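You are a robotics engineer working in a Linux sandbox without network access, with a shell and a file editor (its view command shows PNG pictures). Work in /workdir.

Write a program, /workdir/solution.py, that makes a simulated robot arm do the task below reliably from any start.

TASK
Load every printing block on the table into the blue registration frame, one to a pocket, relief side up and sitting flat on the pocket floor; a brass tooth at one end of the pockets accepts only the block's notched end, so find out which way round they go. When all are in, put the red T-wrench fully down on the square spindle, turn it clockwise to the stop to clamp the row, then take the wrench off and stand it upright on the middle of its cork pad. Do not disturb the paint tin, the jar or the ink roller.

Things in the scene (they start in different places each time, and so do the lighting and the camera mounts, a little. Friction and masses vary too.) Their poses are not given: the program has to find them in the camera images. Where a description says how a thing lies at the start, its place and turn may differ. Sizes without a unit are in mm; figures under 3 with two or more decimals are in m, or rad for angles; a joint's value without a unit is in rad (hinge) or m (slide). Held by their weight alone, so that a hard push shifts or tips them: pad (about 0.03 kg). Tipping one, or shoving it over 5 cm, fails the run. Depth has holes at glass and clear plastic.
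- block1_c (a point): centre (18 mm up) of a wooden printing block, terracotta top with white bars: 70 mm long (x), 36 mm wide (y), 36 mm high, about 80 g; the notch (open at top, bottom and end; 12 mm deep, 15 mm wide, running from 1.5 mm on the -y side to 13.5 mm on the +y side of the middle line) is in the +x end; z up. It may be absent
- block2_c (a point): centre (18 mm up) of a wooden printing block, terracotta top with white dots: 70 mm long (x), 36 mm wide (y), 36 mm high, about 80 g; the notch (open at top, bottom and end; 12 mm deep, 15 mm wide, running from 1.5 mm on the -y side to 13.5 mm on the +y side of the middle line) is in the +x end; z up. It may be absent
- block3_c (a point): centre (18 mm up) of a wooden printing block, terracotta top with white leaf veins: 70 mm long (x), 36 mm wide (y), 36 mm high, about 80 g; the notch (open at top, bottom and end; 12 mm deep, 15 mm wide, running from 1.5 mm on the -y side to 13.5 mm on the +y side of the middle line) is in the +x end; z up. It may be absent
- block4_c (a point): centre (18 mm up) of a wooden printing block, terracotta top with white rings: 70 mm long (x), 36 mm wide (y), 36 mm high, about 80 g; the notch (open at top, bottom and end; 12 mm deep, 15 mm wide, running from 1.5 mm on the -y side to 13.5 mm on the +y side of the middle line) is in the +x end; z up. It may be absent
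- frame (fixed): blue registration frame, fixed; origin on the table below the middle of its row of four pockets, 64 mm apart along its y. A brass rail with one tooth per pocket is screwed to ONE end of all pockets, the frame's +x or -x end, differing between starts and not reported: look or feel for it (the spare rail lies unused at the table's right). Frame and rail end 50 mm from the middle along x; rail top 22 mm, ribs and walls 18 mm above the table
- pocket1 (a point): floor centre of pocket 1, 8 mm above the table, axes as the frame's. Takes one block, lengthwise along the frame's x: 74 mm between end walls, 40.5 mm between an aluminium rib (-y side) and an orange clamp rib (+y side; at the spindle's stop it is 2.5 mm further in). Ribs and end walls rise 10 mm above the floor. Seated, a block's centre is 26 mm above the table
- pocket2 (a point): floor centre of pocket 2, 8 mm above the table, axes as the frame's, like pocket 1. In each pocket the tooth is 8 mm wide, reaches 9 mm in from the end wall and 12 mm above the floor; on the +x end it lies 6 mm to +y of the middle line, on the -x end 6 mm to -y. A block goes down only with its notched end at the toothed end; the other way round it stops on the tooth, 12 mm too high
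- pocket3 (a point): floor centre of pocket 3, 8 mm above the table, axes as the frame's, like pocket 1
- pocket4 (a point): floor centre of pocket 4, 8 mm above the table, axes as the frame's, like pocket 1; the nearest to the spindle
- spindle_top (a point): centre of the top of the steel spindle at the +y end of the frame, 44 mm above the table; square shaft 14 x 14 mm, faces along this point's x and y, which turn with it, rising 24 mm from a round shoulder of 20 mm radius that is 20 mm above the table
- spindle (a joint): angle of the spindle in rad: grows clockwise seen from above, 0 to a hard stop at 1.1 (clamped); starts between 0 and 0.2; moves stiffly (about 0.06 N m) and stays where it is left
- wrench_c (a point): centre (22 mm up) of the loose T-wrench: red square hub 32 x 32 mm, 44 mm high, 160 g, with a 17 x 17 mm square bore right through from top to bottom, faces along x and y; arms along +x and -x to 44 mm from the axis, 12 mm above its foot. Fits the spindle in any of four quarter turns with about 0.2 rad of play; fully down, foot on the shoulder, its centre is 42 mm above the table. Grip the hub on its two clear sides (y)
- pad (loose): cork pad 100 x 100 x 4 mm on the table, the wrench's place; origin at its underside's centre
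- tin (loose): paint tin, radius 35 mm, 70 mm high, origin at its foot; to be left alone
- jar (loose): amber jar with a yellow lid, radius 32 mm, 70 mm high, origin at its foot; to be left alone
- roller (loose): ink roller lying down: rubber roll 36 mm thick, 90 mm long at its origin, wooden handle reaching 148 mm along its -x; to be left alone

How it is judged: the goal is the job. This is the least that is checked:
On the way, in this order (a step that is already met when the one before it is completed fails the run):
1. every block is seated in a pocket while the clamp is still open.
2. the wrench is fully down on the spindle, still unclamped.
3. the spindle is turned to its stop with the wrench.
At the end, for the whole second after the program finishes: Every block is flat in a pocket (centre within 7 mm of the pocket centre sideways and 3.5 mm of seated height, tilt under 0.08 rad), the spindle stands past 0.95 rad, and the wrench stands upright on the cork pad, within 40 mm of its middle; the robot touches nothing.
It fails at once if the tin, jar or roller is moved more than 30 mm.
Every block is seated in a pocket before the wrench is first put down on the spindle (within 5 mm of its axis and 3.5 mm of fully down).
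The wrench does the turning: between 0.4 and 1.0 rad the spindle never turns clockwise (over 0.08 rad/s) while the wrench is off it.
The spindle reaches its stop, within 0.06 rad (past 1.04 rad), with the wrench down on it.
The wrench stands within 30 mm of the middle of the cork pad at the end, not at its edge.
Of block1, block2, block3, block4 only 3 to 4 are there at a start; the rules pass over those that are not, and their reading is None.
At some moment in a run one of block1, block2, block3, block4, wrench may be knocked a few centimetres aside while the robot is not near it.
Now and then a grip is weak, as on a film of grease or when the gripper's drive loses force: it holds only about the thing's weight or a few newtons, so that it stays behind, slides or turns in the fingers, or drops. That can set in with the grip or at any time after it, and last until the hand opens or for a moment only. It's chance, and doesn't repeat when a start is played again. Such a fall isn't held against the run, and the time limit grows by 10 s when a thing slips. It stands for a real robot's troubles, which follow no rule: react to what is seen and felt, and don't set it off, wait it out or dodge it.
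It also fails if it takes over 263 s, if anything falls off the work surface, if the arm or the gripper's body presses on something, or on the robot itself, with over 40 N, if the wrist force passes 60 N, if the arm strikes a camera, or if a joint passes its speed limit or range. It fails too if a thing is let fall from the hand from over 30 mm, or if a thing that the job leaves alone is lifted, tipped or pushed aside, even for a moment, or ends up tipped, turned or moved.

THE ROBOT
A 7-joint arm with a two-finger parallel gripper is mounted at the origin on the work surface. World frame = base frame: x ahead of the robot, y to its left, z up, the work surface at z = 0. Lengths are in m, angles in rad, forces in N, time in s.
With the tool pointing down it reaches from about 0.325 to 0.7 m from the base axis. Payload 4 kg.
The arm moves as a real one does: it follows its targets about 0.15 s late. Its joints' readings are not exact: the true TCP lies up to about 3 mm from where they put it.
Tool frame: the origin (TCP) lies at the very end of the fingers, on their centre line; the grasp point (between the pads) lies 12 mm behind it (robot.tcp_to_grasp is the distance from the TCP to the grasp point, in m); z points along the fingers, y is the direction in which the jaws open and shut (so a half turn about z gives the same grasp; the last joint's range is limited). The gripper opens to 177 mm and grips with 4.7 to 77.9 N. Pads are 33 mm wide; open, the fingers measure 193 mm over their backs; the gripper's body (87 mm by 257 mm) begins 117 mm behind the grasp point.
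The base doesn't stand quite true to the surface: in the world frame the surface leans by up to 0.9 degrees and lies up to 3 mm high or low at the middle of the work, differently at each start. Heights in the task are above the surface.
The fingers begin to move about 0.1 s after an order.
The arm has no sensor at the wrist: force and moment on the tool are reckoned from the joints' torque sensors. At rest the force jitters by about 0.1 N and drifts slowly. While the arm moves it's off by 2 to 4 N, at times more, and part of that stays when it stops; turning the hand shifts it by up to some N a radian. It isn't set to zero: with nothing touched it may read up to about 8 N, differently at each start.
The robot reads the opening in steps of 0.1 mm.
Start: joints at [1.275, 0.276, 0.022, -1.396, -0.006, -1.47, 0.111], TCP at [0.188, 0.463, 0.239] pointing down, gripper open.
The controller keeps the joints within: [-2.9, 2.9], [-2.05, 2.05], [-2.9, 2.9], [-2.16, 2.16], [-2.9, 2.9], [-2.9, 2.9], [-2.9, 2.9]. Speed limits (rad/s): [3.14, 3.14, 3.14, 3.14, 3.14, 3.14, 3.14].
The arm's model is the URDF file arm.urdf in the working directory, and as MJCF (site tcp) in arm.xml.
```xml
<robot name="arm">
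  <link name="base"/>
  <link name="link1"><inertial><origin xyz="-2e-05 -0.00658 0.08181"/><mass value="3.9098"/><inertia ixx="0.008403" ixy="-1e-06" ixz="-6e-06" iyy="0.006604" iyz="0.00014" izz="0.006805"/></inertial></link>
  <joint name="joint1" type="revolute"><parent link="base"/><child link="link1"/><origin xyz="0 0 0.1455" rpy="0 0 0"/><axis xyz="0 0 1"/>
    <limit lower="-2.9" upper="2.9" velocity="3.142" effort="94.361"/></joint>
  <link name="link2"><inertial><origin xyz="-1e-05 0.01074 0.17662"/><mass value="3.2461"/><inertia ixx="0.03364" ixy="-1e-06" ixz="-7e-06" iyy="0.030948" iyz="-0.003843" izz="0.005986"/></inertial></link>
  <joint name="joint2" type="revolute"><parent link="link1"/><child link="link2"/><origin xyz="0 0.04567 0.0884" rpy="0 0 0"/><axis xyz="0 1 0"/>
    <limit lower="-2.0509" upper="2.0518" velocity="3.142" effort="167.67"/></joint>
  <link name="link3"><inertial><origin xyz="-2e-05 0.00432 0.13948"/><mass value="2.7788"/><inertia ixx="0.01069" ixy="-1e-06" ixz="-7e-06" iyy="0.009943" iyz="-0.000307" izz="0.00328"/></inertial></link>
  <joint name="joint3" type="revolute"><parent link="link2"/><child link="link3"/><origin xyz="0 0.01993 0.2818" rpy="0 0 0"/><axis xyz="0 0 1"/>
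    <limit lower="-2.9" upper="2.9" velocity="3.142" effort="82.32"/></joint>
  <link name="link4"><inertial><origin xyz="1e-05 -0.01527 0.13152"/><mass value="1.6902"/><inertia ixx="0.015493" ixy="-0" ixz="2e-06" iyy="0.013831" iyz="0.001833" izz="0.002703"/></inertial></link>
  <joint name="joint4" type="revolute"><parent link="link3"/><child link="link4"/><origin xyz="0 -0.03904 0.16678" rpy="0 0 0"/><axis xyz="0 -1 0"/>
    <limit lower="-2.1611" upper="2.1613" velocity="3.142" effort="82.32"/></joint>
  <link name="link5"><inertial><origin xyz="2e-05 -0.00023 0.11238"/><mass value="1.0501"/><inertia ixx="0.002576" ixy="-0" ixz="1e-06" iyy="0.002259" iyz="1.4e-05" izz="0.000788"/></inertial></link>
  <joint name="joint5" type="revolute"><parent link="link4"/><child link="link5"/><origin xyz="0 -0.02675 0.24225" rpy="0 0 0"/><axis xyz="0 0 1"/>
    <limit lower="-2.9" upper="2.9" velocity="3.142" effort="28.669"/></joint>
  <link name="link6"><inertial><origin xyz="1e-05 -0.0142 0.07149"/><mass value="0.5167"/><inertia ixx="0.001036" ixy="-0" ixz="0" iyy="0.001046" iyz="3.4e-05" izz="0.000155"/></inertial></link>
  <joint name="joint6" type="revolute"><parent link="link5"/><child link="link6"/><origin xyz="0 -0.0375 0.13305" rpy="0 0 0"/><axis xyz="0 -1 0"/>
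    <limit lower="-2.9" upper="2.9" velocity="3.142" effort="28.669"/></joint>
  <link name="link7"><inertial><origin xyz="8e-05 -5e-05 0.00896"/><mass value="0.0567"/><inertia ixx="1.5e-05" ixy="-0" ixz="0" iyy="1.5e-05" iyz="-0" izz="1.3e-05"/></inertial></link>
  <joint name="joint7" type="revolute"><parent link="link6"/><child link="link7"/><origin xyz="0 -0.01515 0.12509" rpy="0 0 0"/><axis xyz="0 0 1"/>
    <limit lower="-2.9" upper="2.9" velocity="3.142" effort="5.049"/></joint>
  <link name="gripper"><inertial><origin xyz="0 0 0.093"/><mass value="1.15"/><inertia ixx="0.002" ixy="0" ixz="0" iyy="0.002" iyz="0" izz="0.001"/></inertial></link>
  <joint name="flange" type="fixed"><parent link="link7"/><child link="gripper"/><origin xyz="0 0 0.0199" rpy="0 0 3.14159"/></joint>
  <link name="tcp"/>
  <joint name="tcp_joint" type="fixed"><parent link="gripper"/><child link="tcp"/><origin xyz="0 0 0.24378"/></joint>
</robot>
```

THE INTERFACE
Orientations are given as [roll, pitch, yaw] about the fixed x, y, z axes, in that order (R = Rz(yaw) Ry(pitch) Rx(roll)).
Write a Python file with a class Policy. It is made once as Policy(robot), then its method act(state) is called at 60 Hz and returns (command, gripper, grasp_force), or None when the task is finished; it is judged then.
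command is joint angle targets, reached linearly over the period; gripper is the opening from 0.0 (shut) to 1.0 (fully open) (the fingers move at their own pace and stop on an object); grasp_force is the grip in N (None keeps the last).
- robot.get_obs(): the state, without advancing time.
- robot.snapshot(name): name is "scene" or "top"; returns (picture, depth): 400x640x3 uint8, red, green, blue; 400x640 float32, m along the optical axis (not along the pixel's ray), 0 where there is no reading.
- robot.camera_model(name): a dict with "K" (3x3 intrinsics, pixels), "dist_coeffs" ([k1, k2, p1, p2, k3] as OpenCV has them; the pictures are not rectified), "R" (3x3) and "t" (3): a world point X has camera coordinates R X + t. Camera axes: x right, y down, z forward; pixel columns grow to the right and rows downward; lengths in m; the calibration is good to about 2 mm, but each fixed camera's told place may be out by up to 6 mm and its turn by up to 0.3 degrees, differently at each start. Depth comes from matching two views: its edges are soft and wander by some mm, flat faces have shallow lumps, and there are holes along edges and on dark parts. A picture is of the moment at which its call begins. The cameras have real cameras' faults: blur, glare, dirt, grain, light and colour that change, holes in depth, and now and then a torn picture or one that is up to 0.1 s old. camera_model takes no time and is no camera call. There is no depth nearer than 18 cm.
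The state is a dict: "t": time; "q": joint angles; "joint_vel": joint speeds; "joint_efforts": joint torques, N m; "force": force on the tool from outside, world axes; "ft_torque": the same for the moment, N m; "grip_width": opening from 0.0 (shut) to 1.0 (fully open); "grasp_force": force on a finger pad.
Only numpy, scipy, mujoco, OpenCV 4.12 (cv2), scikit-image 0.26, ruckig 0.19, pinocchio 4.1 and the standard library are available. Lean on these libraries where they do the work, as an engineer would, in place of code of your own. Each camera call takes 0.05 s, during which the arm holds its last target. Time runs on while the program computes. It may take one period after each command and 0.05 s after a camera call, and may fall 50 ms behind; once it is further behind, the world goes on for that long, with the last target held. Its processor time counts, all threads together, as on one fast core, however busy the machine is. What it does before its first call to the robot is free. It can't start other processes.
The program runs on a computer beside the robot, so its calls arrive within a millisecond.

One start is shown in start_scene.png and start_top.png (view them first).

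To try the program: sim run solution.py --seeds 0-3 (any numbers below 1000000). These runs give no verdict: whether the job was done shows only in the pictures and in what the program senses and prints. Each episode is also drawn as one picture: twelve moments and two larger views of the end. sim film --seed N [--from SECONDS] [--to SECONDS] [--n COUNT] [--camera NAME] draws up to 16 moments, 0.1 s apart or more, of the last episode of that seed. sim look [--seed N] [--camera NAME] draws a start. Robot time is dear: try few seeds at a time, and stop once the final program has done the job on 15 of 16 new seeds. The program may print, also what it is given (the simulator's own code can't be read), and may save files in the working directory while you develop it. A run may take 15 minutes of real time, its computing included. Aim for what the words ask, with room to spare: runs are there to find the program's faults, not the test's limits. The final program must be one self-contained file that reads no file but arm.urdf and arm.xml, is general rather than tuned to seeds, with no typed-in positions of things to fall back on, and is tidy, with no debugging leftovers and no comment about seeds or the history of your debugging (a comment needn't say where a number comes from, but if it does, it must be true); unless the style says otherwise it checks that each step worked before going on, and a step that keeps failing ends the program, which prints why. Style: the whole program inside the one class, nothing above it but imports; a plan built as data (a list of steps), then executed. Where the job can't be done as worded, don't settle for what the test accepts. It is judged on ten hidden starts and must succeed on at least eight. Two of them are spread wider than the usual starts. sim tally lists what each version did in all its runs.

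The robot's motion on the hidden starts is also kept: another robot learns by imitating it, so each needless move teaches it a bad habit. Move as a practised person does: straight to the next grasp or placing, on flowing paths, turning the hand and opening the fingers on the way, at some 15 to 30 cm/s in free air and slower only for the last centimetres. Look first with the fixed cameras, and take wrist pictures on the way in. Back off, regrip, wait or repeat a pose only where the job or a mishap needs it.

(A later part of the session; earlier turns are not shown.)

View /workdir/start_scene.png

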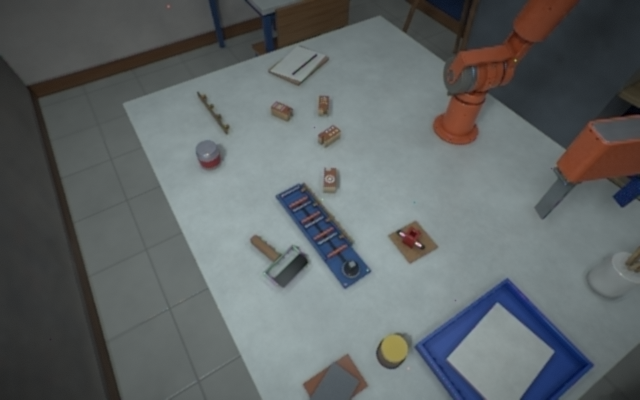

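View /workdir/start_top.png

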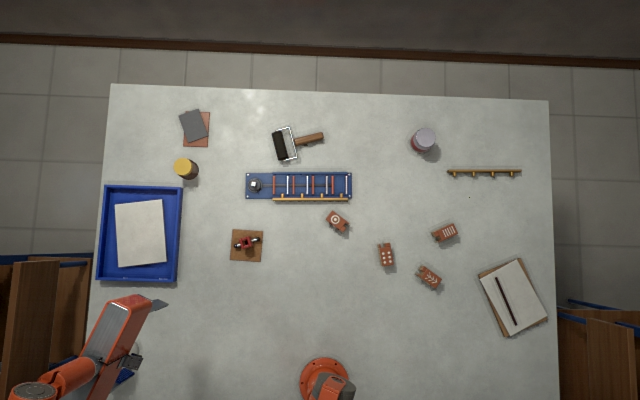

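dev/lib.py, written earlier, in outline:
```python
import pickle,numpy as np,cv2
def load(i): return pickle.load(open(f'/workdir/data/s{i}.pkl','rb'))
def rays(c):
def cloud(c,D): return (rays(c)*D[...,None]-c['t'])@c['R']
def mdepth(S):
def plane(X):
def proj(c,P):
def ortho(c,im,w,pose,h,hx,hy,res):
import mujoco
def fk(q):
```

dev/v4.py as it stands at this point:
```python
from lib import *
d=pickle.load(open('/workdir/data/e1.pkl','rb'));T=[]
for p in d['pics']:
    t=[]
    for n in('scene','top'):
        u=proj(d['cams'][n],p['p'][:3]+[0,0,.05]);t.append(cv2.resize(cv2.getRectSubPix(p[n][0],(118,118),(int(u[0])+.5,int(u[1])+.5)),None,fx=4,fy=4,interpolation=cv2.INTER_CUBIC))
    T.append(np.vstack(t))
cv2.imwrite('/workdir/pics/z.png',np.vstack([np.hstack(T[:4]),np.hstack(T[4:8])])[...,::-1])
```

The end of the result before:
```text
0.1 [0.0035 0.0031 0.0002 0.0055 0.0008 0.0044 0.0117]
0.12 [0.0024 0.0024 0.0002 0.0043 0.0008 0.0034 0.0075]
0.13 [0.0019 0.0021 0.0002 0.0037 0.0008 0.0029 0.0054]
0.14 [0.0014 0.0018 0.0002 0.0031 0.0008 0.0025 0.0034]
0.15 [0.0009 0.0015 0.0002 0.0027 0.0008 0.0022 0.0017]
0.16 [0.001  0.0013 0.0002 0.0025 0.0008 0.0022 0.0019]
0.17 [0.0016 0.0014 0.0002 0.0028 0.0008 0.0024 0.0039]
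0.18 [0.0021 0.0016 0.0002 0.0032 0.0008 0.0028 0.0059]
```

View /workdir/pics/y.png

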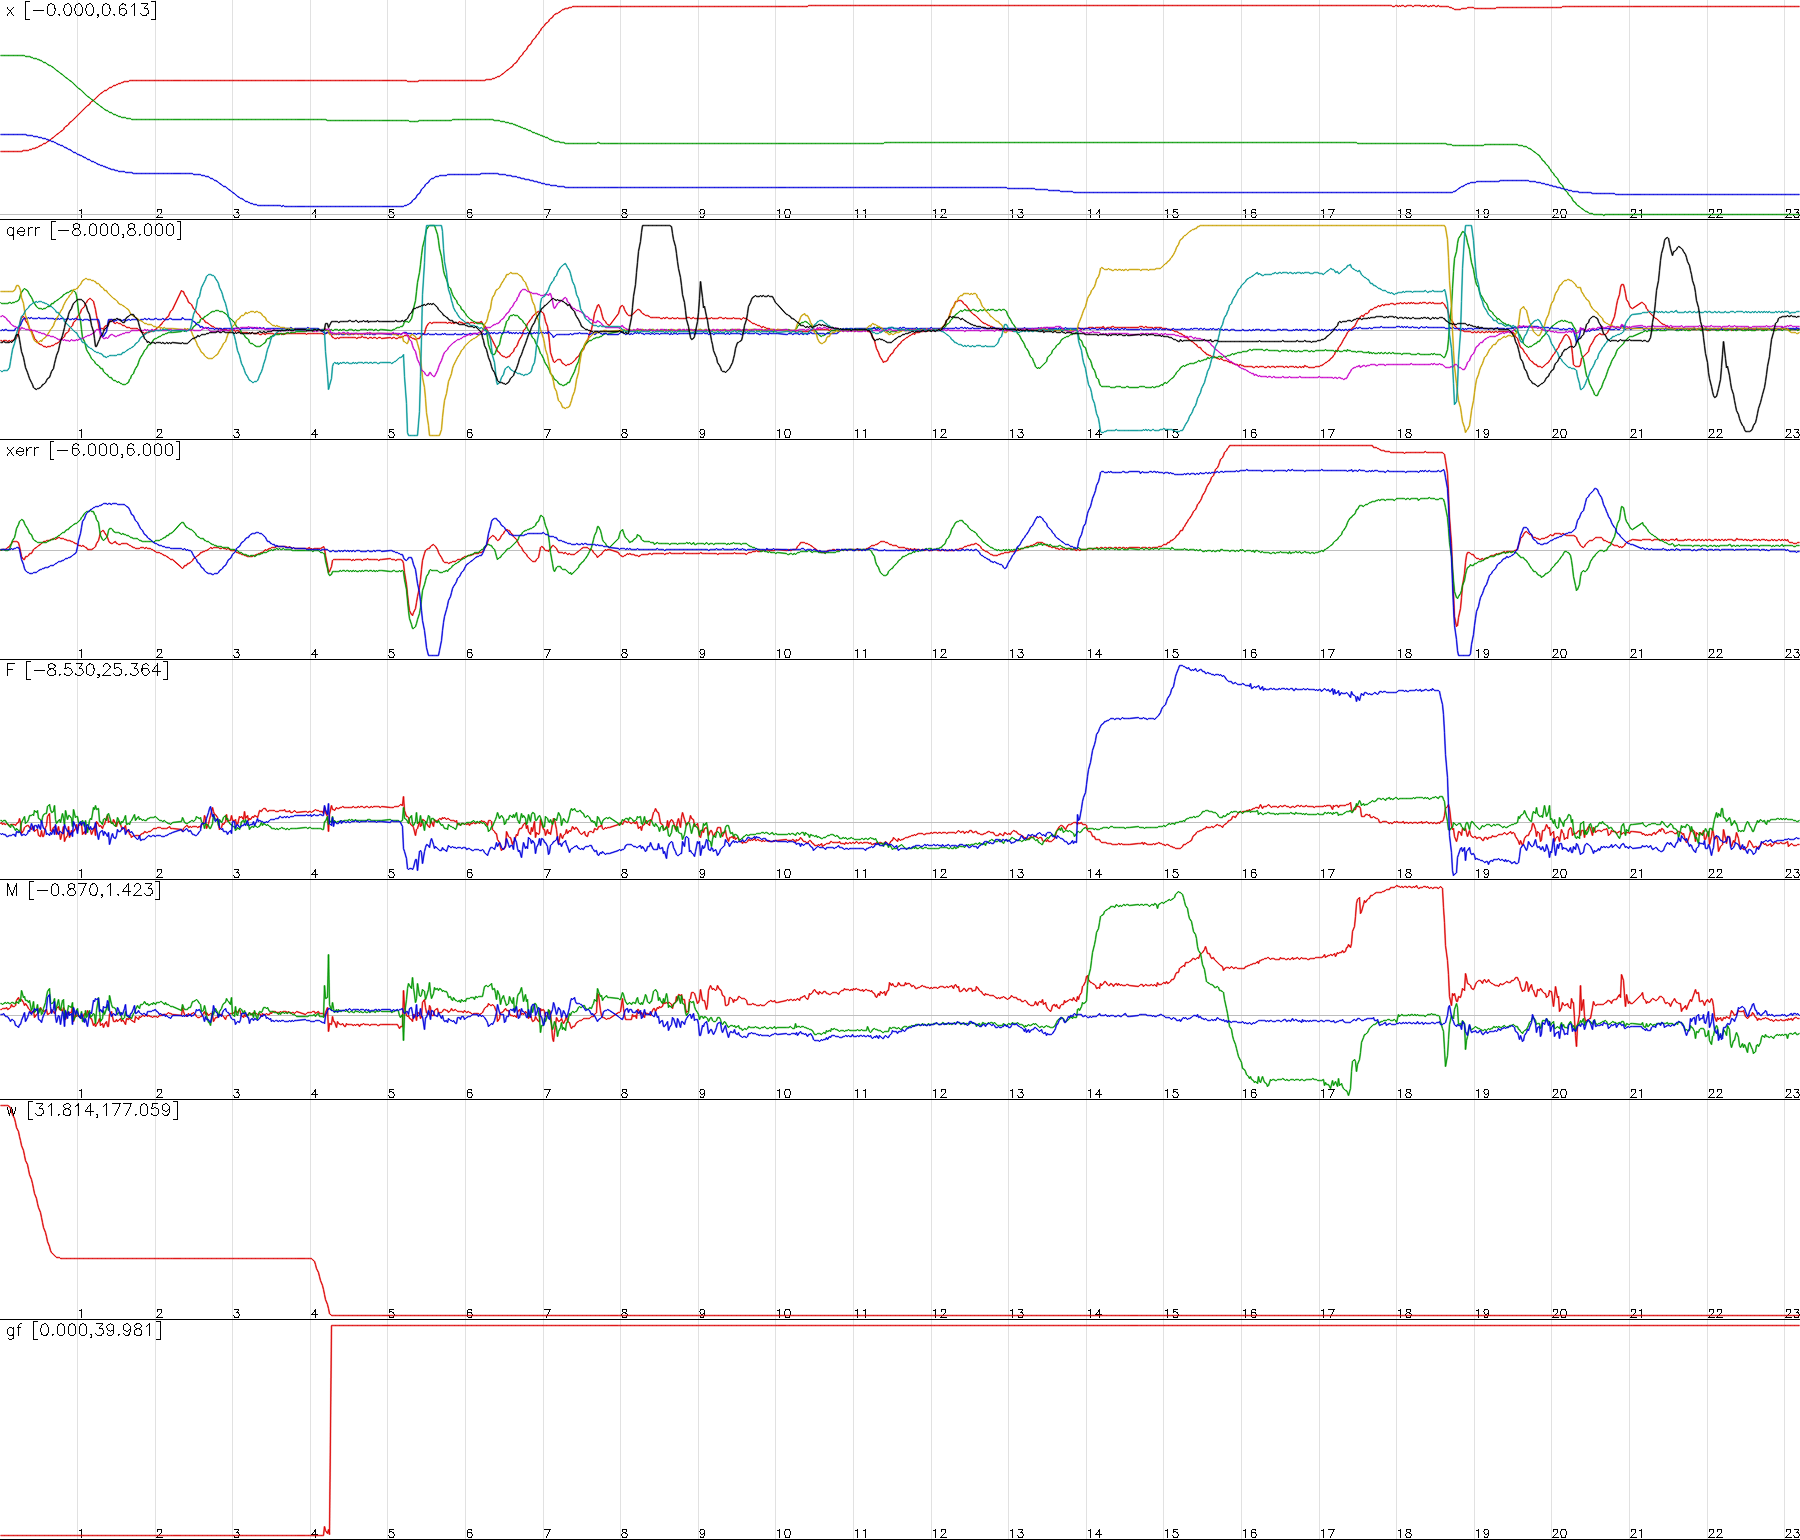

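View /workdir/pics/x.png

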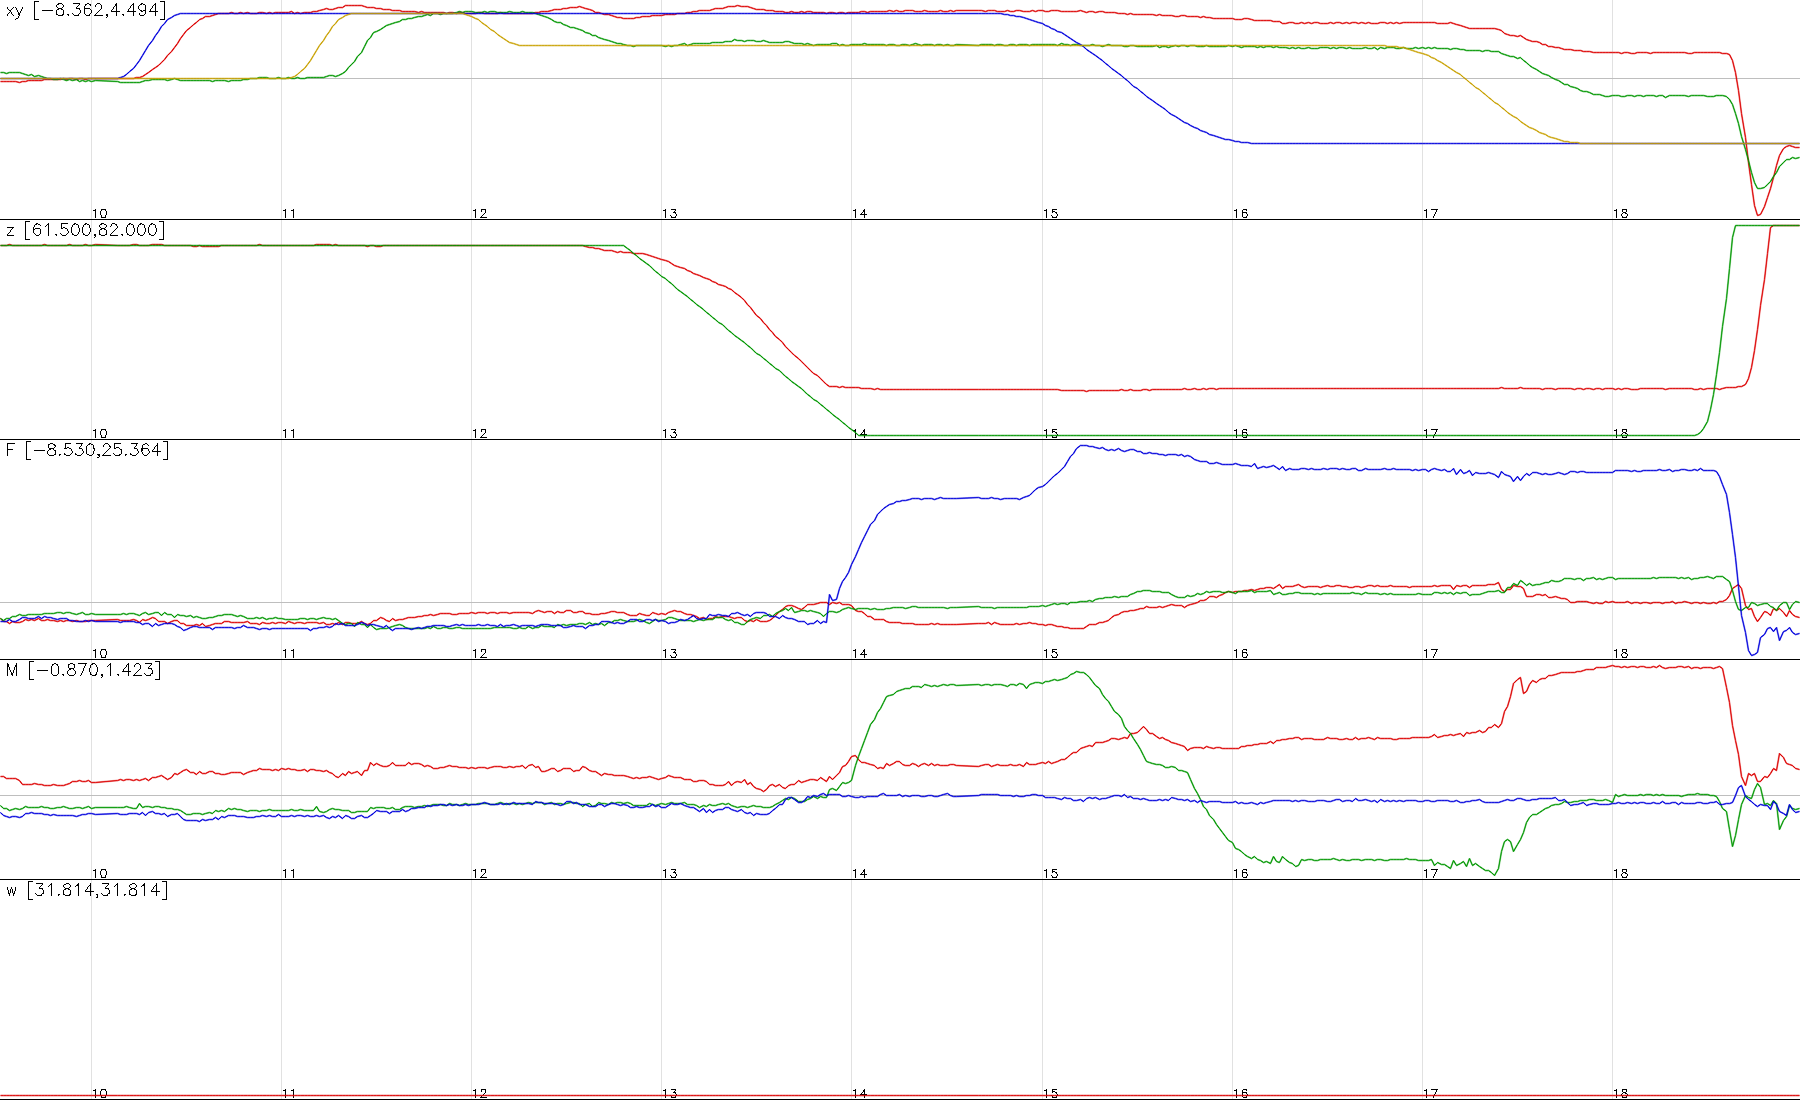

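```bash
cd /workdir; cat > dev/p_head.py <<'E'
from collections import Counter
from types import SimpleNamespace as Record

import cv2
import mujoco
import numpy as np
import ruckig
from scipy.optimize import least_squares
from scipy.spatial.transform import Rotation


class Policy:
    """Loads the printing blocks into the frame, clamps them and puts the wrench back.

    All places are in the table frame: the world frame, levelled so that the surface is z = 0.
    A pose is (x, y, z, yaw, pitch); the pose of a thing is that of the middle of its foot.
    Things and the hand are measured by drawing their shapes and matching that to the pictures.
    """

    class Mishap(Exception):
        """A step did not work."""

    POCKET_Y = (-0.096, -0.032, 0.032, 0.096)
    SPINDLE_Y = 0.178
    FLOOR, RIB_TOP, RAIL_TOP, SHOULDER, SPINDLE_TOP, PAD_TOP = 0.008, 0.018, 0.022, 0.020, 0.044, 0.004
    MAP_CORNER, MAP_CELL, MAP_SIZE = np.array([0.12, -0.64]), 0.002, (370, 600)

E
cat > dev/p_shapes.py <<'E'
    # ------------------------------------------------------------------ shapes (sizes in mm)

    @staticmethod
    def prism(material, outline, z0, z1, layer=0, top=None):
        """Faces of a convex upright part. Higher layers are drawn later; "?" is never compared."""
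        low = np.c_[outline, np.full(len(outline), z0)] / 1000
        high = np.c_[outline if top is None else top, np.full(len(outline), z1)] / 1000
        middle, faces = low.mean(0), []
        for i in range(len(low) if z1 > z0 else 0):
            normal = np.cross(low[i] - low[i - 1], high[i] - low[i])
            side = round(np.arctan2(normal[1], normal[0]) * 4 / np.pi) % 8
            faces.append(([low[i - 1], low[i], high[i], high[i - 1]], normal, middle, layer, (material, side)))
        return faces + [(high, (0, 0, 1), middle, layer, (material, "top"))]

    @staticmethod
    def rectangle(x0, x1, y0, y1, radius=0):
        corners = [(x1 - radius, y1 - radius), (x0 + radius, y1 - radius),
                   (x0 + radius, y0 + radius), (x1 - radius, y0 + radius)]
        return [(x + radius * np.cos(a), y + radius * np.sin(a)) for i, (x, y) in enumerate(corners)
                for a in (i + np.linspace(0, 1, 4 if radius else 1)) * np.pi / 2]

    def box(self, material, x0, x1, y0, y1, z0, z1, layer=0, radius=0):
        outline = self.rectangle(*sorted((x0, x1)), *sorted((y0, y1)), radius)
        return self.prism(material, outline, z0, z1, layer)

    @staticmethod
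    def shape(*parts):
        corners, normals, middles, layers, paints = zip(*(face for part in parts for face in part))
        return Record(points=np.vstack(corners), counts=[len(c) for c in corners], paints=paints,
                      normals=np.array(normals), middles=np.array(middles), layers=layers)

    def frame_shape(self, rail_end):
        box, e, spindle = self.box, rail_end, self.SPINDLE_Y * 1000
        parts = [box("plate", -42, 42, -137, 208, 0, 8, -9), box("brass", 42 * e, 50 * e, -123, 123, 0, 8, -9 + e),
                 box("groove", -5, 5, -72, spindle, 8, 8, -7),
                 box("brass", 42 * e, 50 * e, -123, 123, 8, 22, -4 + 2 * e),
                 box("shoulder", -21, 21, spindle - 21, spindle + 21, 8, 20, -4, 20.9),
                 box("?", -7, 7, spindle - 7, spindle + 7, 20, 44, -1)]
        parts += [box("wall", 37 * s, 42 * s, -123, 123, 8, 18, -4 + s) for s in (-1, 1)]
        for y in np.multiply(self.POCKET_Y, 1000):
            parts += [box("rib", -31, 31, y - 25, y - 20, 8, 18, -4),
                      box("clamp", -31, 31, y + 20.3, y + 25.3, 8, 18, -4),
                      box("tooth", 28 * e, 37 * e, y + 2 * e, y + 10 * e, 8, 18, -4),
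                      box("tooth", 28 * e, 42 * e, y + 2 * e, y + 10 * e, 18, 20, -2.5)]
        return self.shape(*parts)

    def block_shape(self):
        box = self.box
        pieces = [(-35, 23, -18, 18), (23, 35, -18, -1.5), (23, 35, 13.5, 18)]
        return self.shape(*(box("wood", *p, 0, 36) for p in pieces), *(box("ink", *p, 36, 36, 1) for p in pieces),
                          box("?", -27, 13, -10, 10, 36, 36, 2))

    def wrench_shape(self):
        box = self.box
        return self.shape(box("hub", -16, 16, -16, 16, 0, 44), box("bore", -8.5, 8.5, -8.5, 8.5, 44, 44, 1),
                          *(box("arm", 16 * s, 32 * s, -4.5, 4.5, 9, 15) for s in (-1, 1)),
                          *(box("knob", 31 * s, 44 * s, -6.5, 6.5, 10, 14, 0, 6) for s in (-1, 1)))

    # ------------------------------------------------------------------ geometry

    @staticmethod
    def turn(yaw, pitch=0.0):
        return cv2.Rodrigues(np.array([0.0, 0.0, yaw]))[0] @ cv2.Rodrigues(np.array([0.0, pitch, 0.0]))[0]

    @staticmethod
    def wrap(angle, period=2 * np.pi):
        return (angle + period / 2) % period - period / 2

    def placed(self, shape, x, y, z, yaw, pitch=0.0):
        return shape, self.turn(yaw, pitch), np.array([x, y, z])

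    @staticmethod
    def project(camera, points):
        local = (points - camera.place) @ camera.R.T
        flat = local[..., :2] / local[..., 2:]
        r2 = flat[..., :1] ** 2 + flat[..., 1:] ** 2
        k1, k2, _, _, k3 = camera.lens
        return flat * (1 + r2 * (k1 + r2 * (k2 + r2 * k3))) * camera.K.diagonal()[:2] + camera.K[:2, 2]

    # ------------------------------------------------------------------ matching shapes to pictures

    def painter(self, camera, bodies, margin):
        """The window round the bodies, their paints, and a function for each paint's share of each pixel."""
        def pixels(scene):
            return self.project(camera, np.vstack([s.points @ R.T + p for s, R, p in scene]))

        seen = pixels(bodies)
        low = np.clip(seen.min(0).astype(int) - margin, 0, np.array(camera.size) - 8)
        w, h = np.clip(seen.max(0).astype(int) + margin + 2, low + 8, camera.size) - low
        fine = int(np.clip(np.sqrt(9e4 / (w * h)), 3, 7))
        faces, paints, first = [], {("backdrop", 0): 0}, 0
        for shape, R, p in bodies:
            starts = np.cumsum([0] + shape.counts)
            facing = (((camera.place - p) @ R - shape.points[starts[:-1]]) * shape.normals).sum(1) > 0
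            distance = np.linalg.norm((shape.middles @ R.T + p - camera.place)[:, :2], axis=1)
            for i in np.flatnonzero(facing):
                faces.append((shape.layers[i], -distance[i], first + starts[i], first + starts[i + 1],
                              paints.setdefault(shape.paints[i], len(paints))))
            first += starts[-1]
        faces.sort()
        bins = ((np.arange(h * fine) // fine)[:, None] * w + np.arange(w * fine) // fine) * len(paints)

        def draw(scene):
            corners = np.rint(((pixels(scene) - low + 0.5) * fine - 0.5) * 16).astype(np.int32)
            canvas = np.zeros(bins.shape, np.uint8)
            for _, _, a, b, paint in faces:
                cv2.fillConvexPoly(canvas, corners[a:b], paint, cv2.LINE_8, 4)
            counts = np.bincount((bins + canvas).ravel(), minlength=h * w * len(paints))
            return counts.astype(np.float32).reshape(h, w, -1) / fine ** 2

        return np.s_[low[1]:low[1] + h, low[0]:low[0] + w], [p[0] for p in paints], draw

    def match(self, view, scene, start, steps, rounds=6, backdrop=None, ceiling=None):
        """Adjusts the parameters of scene(*parameters) until its drawing matches the view.

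        The colour of every face is solved for on the way, so the light does not matter. backdrop is a
        view without these bodies; pixels higher than ceiling are left out. Returns the parameters and the
        share of the colour contrast that the drawing leaves unexplained.
        """
        def soften(image):
            return cv2.GaussianBlur(image, (5, 5), view.camera.blur)

        x, steps = np.array(start, float), np.array(steps)
        window, paints, draw = self.painter(view.camera, scene(*x), 7)
        unknown = np.array(paints) == "?"
        usable = np.ones(view.colour[window].shape[:2], bool)
        if ceiling is not None:
            usable = cv2.dilate(np.uint8(view.height[window] > ceiling), np.ones((5, 5))) == 0
        for _ in range(rounds):
            sharp = draw(scene(*x))
            shares = soften(sharp)
            near = cv2.dilate(np.uint8(sharp[..., 0] < 0.5), np.ones((7, 7))) > 0
            used = usable & near & (shares[..., unknown].sum(2) < 0.03)
            if used.sum() < 40:
                return x, 1.0
            basis, seen = shares[used], view.colour[window][used]
            behind = np.zeros_like(seen) if backdrop is None else backdrop.colour[window][used]
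            both, weight = np.c_[seen, behind * basis[:, :1]], np.ones((len(seen), 1))
            for _ in range(2):
                weighted = (basis * weight).T
                colours = np.linalg.solve(weighted @ basis + 1e-3 * np.eye(len(paints)), weighted @ both)
                error, extra = np.hsplit(both - basis @ colours, 2)
                gain = (weight * error * extra).sum(0) / ((weight * extra ** 2).sum(0) + 1e-9)
                colours, error = colours[:, :3] - gain * colours[:, 3:], error - gain * extra
                spread = (error * weight).T @ error / weight.sum() + 1e-5 * np.eye(3)
                whiten = np.linalg.inv(np.linalg.cholesky(spread)).T
                weight = 1 / (1 + ((error @ whiten) ** 2).sum(1, keepdims=True) / 6)
            palette, slopes = np.float32(np.c_[colours, np.arange(len(paints)) == 0]), []
            for step in np.diag(steps):
                change = soften((draw(scene(*(x + step))) - draw(scene(*(x - step)))) @ palette)[used] / 2
                slopes.append(((change[:, :3] + change[:, 3:] * gain * behind) @ whiten * np.sqrt(weight)).ravel())
            slopes = np.array(slopes)
            move = np.linalg.solve(slopes @ slopes.T + np.eye(len(x)), slopes @ (error @ whiten * np.sqrt(weight)).ravel())
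            x += np.clip(1.4 * move, -3, 3) * steps
            if np.abs(move).max() < 0.06:
                break
        return x, float(error[:, 1:].var(0).sum() / seen[:, 1:].var(0).sum())

E
cat > dev/p_see.py <<'E'
    # ------------------------------------------------------------------ cameras

    def open_camera(self, name, blur):
        model = self.robot.camera_model(name)
        camera = Record(name=name, blur=blur, K=model["K"], lens=model["dist_coeffs"], size=(640, 400),
                        R=model["R"], place=-model["t"] @ model["R"], depth_scale=1.0, table=None)
        camera.told = camera.R, camera.place
        x, y = cv2.initInverseRectificationMap(camera.K, camera.lens, None, np.eye(3), camera.size, cv2.CV_32F)
        camera.rays = np.dstack([x, y, np.ones_like(x)])
        return camera

    def look(self, camera, count=1):
        """A view: colour as (brightness, redness, yellowness) against the table's, and height."""
        shots = [self.robot.snapshot(camera.name) for _ in range(count)]
        picture = sum(np.float32(p) for p, _ in shots)
        depth = sum(d for _, d in shots) / np.maximum(sum(np.float32(d > 0) for _, d in shots), 1)
        around = cv2.blur(depth, (3, 3)) / np.maximum(cv2.blur(np.float32(depth > 0), (3, 3)), 0.1)
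        depth = np.where(depth > 0, depth, around)
        if camera.table is None:
            self.level(camera, depth)
        height = np.float32(camera.place[2]) + depth * (camera.rays @ np.float32(camera.R[:, 2] * camera.depth_scale))
        height[depth < 0.1] = -1
        mix = np.array([[1 / 3, 1 / 3, 1 / 3], [1, -1, 0], [0.5, 0.5, -1]]) / np.median(picture[::5, ::5][camera.table], 0)
        return Record(camera=camera, colour=cv2.transform(picture, mix), height=height)

    def level(self, camera, depth):
        """Turns the camera and scales its depth so that the table it sees is z = 0."""
        points = (camera.rays * depth[..., None])[::5, ::5] @ camera.R + camera.place
        middle = np.r_[self.MAP_CORNER + np.array(self.MAP_SIZE) * self.MAP_CELL / 2, 0]
        x, y, z = np.moveaxis(points - middle, 2, 0)
        inside = (np.abs(x) < 0.4) & (np.abs(y) < 0.6)
        terms, plane = np.dstack([x, y, np.ones_like(x)]), np.zeros(3)
        for band in (0.04, 0.012, 0.006, 0.004, 0.004):
            camera.table = inside & (np.abs(z - terms @ plane) < band)
            plane = np.linalg.lstsq(terms[camera.table], z[camera.table], rcond=None)[0]
        lean = Rotation.from_rotvec([-plane[1], plane[0], 0]).as_matrix()
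        camera.R, camera.place = camera.R @ lean.T, middle + lean @ (camera.place - middle)
        camera.depth_scale = camera.place[2] / (camera.place[2] - plane[2])

    def chart(self, view, level):
        """The view's colour and height as maps of the horizontal plane at this level."""
        rows, columns = self.MAP_SIZE
        cells = np.moveaxis(np.mgrid[2:rows:5, 2:columns:5], 0, 2)
        points = np.dstack([self.MAP_CORNER + cells * self.MAP_CELL, np.full(cells.shape[:2], level)])
        pixels = cv2.resize(np.float32(self.project(view.camera, points)), (columns, rows))
        return [cv2.remap(image, pixels, None, cv2.INTER_LINEAR) for image in (view.colour, view.height)]

    def sample(self, view, pose, xs, ys, z):
        """Colours and heights seen on a grid of points given in mm in the frame of a pose."""
        grid = np.stack(np.meshgrid(xs, ys, [z], indexing="ij"), -1).reshape(1, -1, 3) / 1000
        pixels = np.float32(self.project(view.camera, grid @ self.turn(pose[3]).T + pose[:3]))
        return [cv2.remap(image, pixels, None, cv2.INTER_LINEAR)[0] for image in (view.colour, view.height)]

    def rectangles(self, evidence, length, width, least):
        """Places where a map (0..1) fills a rectangle but not its surroundings: (score, x, y, yaw), best first."""
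        a, b = length / self.MAP_CELL / 2, width / self.MAP_CELL / 2
        reach = int(np.hypot(a, b)) + 5
        yaws = np.arange(0, np.pi, min(0.13, 3 / a))
        i, j = np.mgrid[-reach:reach + 1, -reach:reach + 1]
        if (length, width) not in self.stencils:
            self.stencils[length, width] = []
            for yaw in yaws:
                out = np.maximum(np.abs(i * np.cos(yaw) + j * np.sin(yaw)) - a, np.abs(j * np.cos(yaw) - i * np.sin(yaw)) - b)
                inner, ring = np.clip(0.5 - out, 0, 1), (out > 1) & (out < 5)
                self.stencils[length, width].append(np.float32(inner / inner.sum() - ring / ring.sum()))
        slack, found = int(a - b / 2), []
        padded = np.pad(np.float32(evidence), reach + slack)
        promise = cv2.blur(np.float32(evidence), (int(1.5 * b) | 1,) * 2)
        while promise.max() > least:
            r, c = np.unravel_index(promise.argmax(), promise.shape)
            patch = padded[r:r + 2 * (reach + slack) + 1, c:c + 2 * (reach + slack) + 1]
            scores = np.array([cv2.matchTemplate(patch, s, cv2.TM_CCORR) for s in self.stencils[length, width]])
            k, dr, dc = np.unravel_index(scores.argmax(), scores.shape)
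            cell = np.array([r + dr - slack, c + dc - slack], float)
            cv2.circle(promise, (int(c), int(r)), int(1.5 * b), 0, -1)
            cv2.ellipse(promise, (cell[::-1], (2.6 * b, 2.6 * a), -np.degrees(yaws[k])), 0, -1)
            xy = self.MAP_CORNER + cell * self.MAP_CELL
            if scores.max() > least and all(np.linalg.norm(xy - f[1:3]) > 0.8 * width for f in found):
                found.append((scores.max(), *xy, yaws[k]))
        return sorted(found, reverse=True)

    @staticmethod
    def ramp(value, zero, one):
        return np.clip((value - zero) / (one - zero), 0, 1)

E
cat > dev/t1.py <<'E'
from lib import *
import time,sys
np.set_printoptions(precision=2,suppress=True,linewidth=200)
exec(''.join(open(f'/workdir/dev/p_{n}.py').read() for n in('head','shapes','see')))
cv2.setNumThreads(1)
class Rb:
    def __init__(s,d): s.d=d;s.k=Counter()
    def camera_model(s,n): return s.d[n]['cam']
    def snapshot(s,n): s.k[n]+=1;return s.d[n]['shots'][(s.k[n]-1)%6]
out=[]
for i in range(8):
    P=Policy();P.robot=Rb(load(i));P.stencils={};t=time.time()
    top=P.open_camera('top',.6);sc=P.open_camera('scene',.9);v=P.look(top,3);w=P.look(sc,3);print(time.time()-t,abs(sc.rays-rays(P.robot.d['scene']['cam'])).max())
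    c,h=P.chart(v,.036)
    red=c[...,1]/(c[...,0]+.1);yel=c[...,2]/(c[...,0]+.1)
    cm=lambda a,lo,hi:cv2.applyColorMap(np.uint8(P.ramp(a,lo,hi)*255),cv2.COLORMAP_TURBO)
    out.append(np.hstack([cm(red,-.2,1),cm(yel,-.8,.8),cm(h,0,.06)])[::-1])
cv2.imwrite('/workdir/pics/z.png',np.vstack([out[k] for k in(0,1,4,5,6)]))
E
OMP_NUM_THREADS=1 python3 dev/t1.py
```

View /workdir/pics/z.png

```text
0.07192826271057129 2.9802035395043447e-08
0.07566452026367188 2.9802035395043447e-08
0.06840014457702637 2.9802035395043447e-08
0.06817984580993652 2.9802035395043447e-08
0.0670778751373291 2.9802035395043447e-08
0.06802654266357422 2.9802035395043447e-08
0.07158493995666504 2.9802035395043447e-08
0.06934332847595215 2.9802035395043447e-08
```

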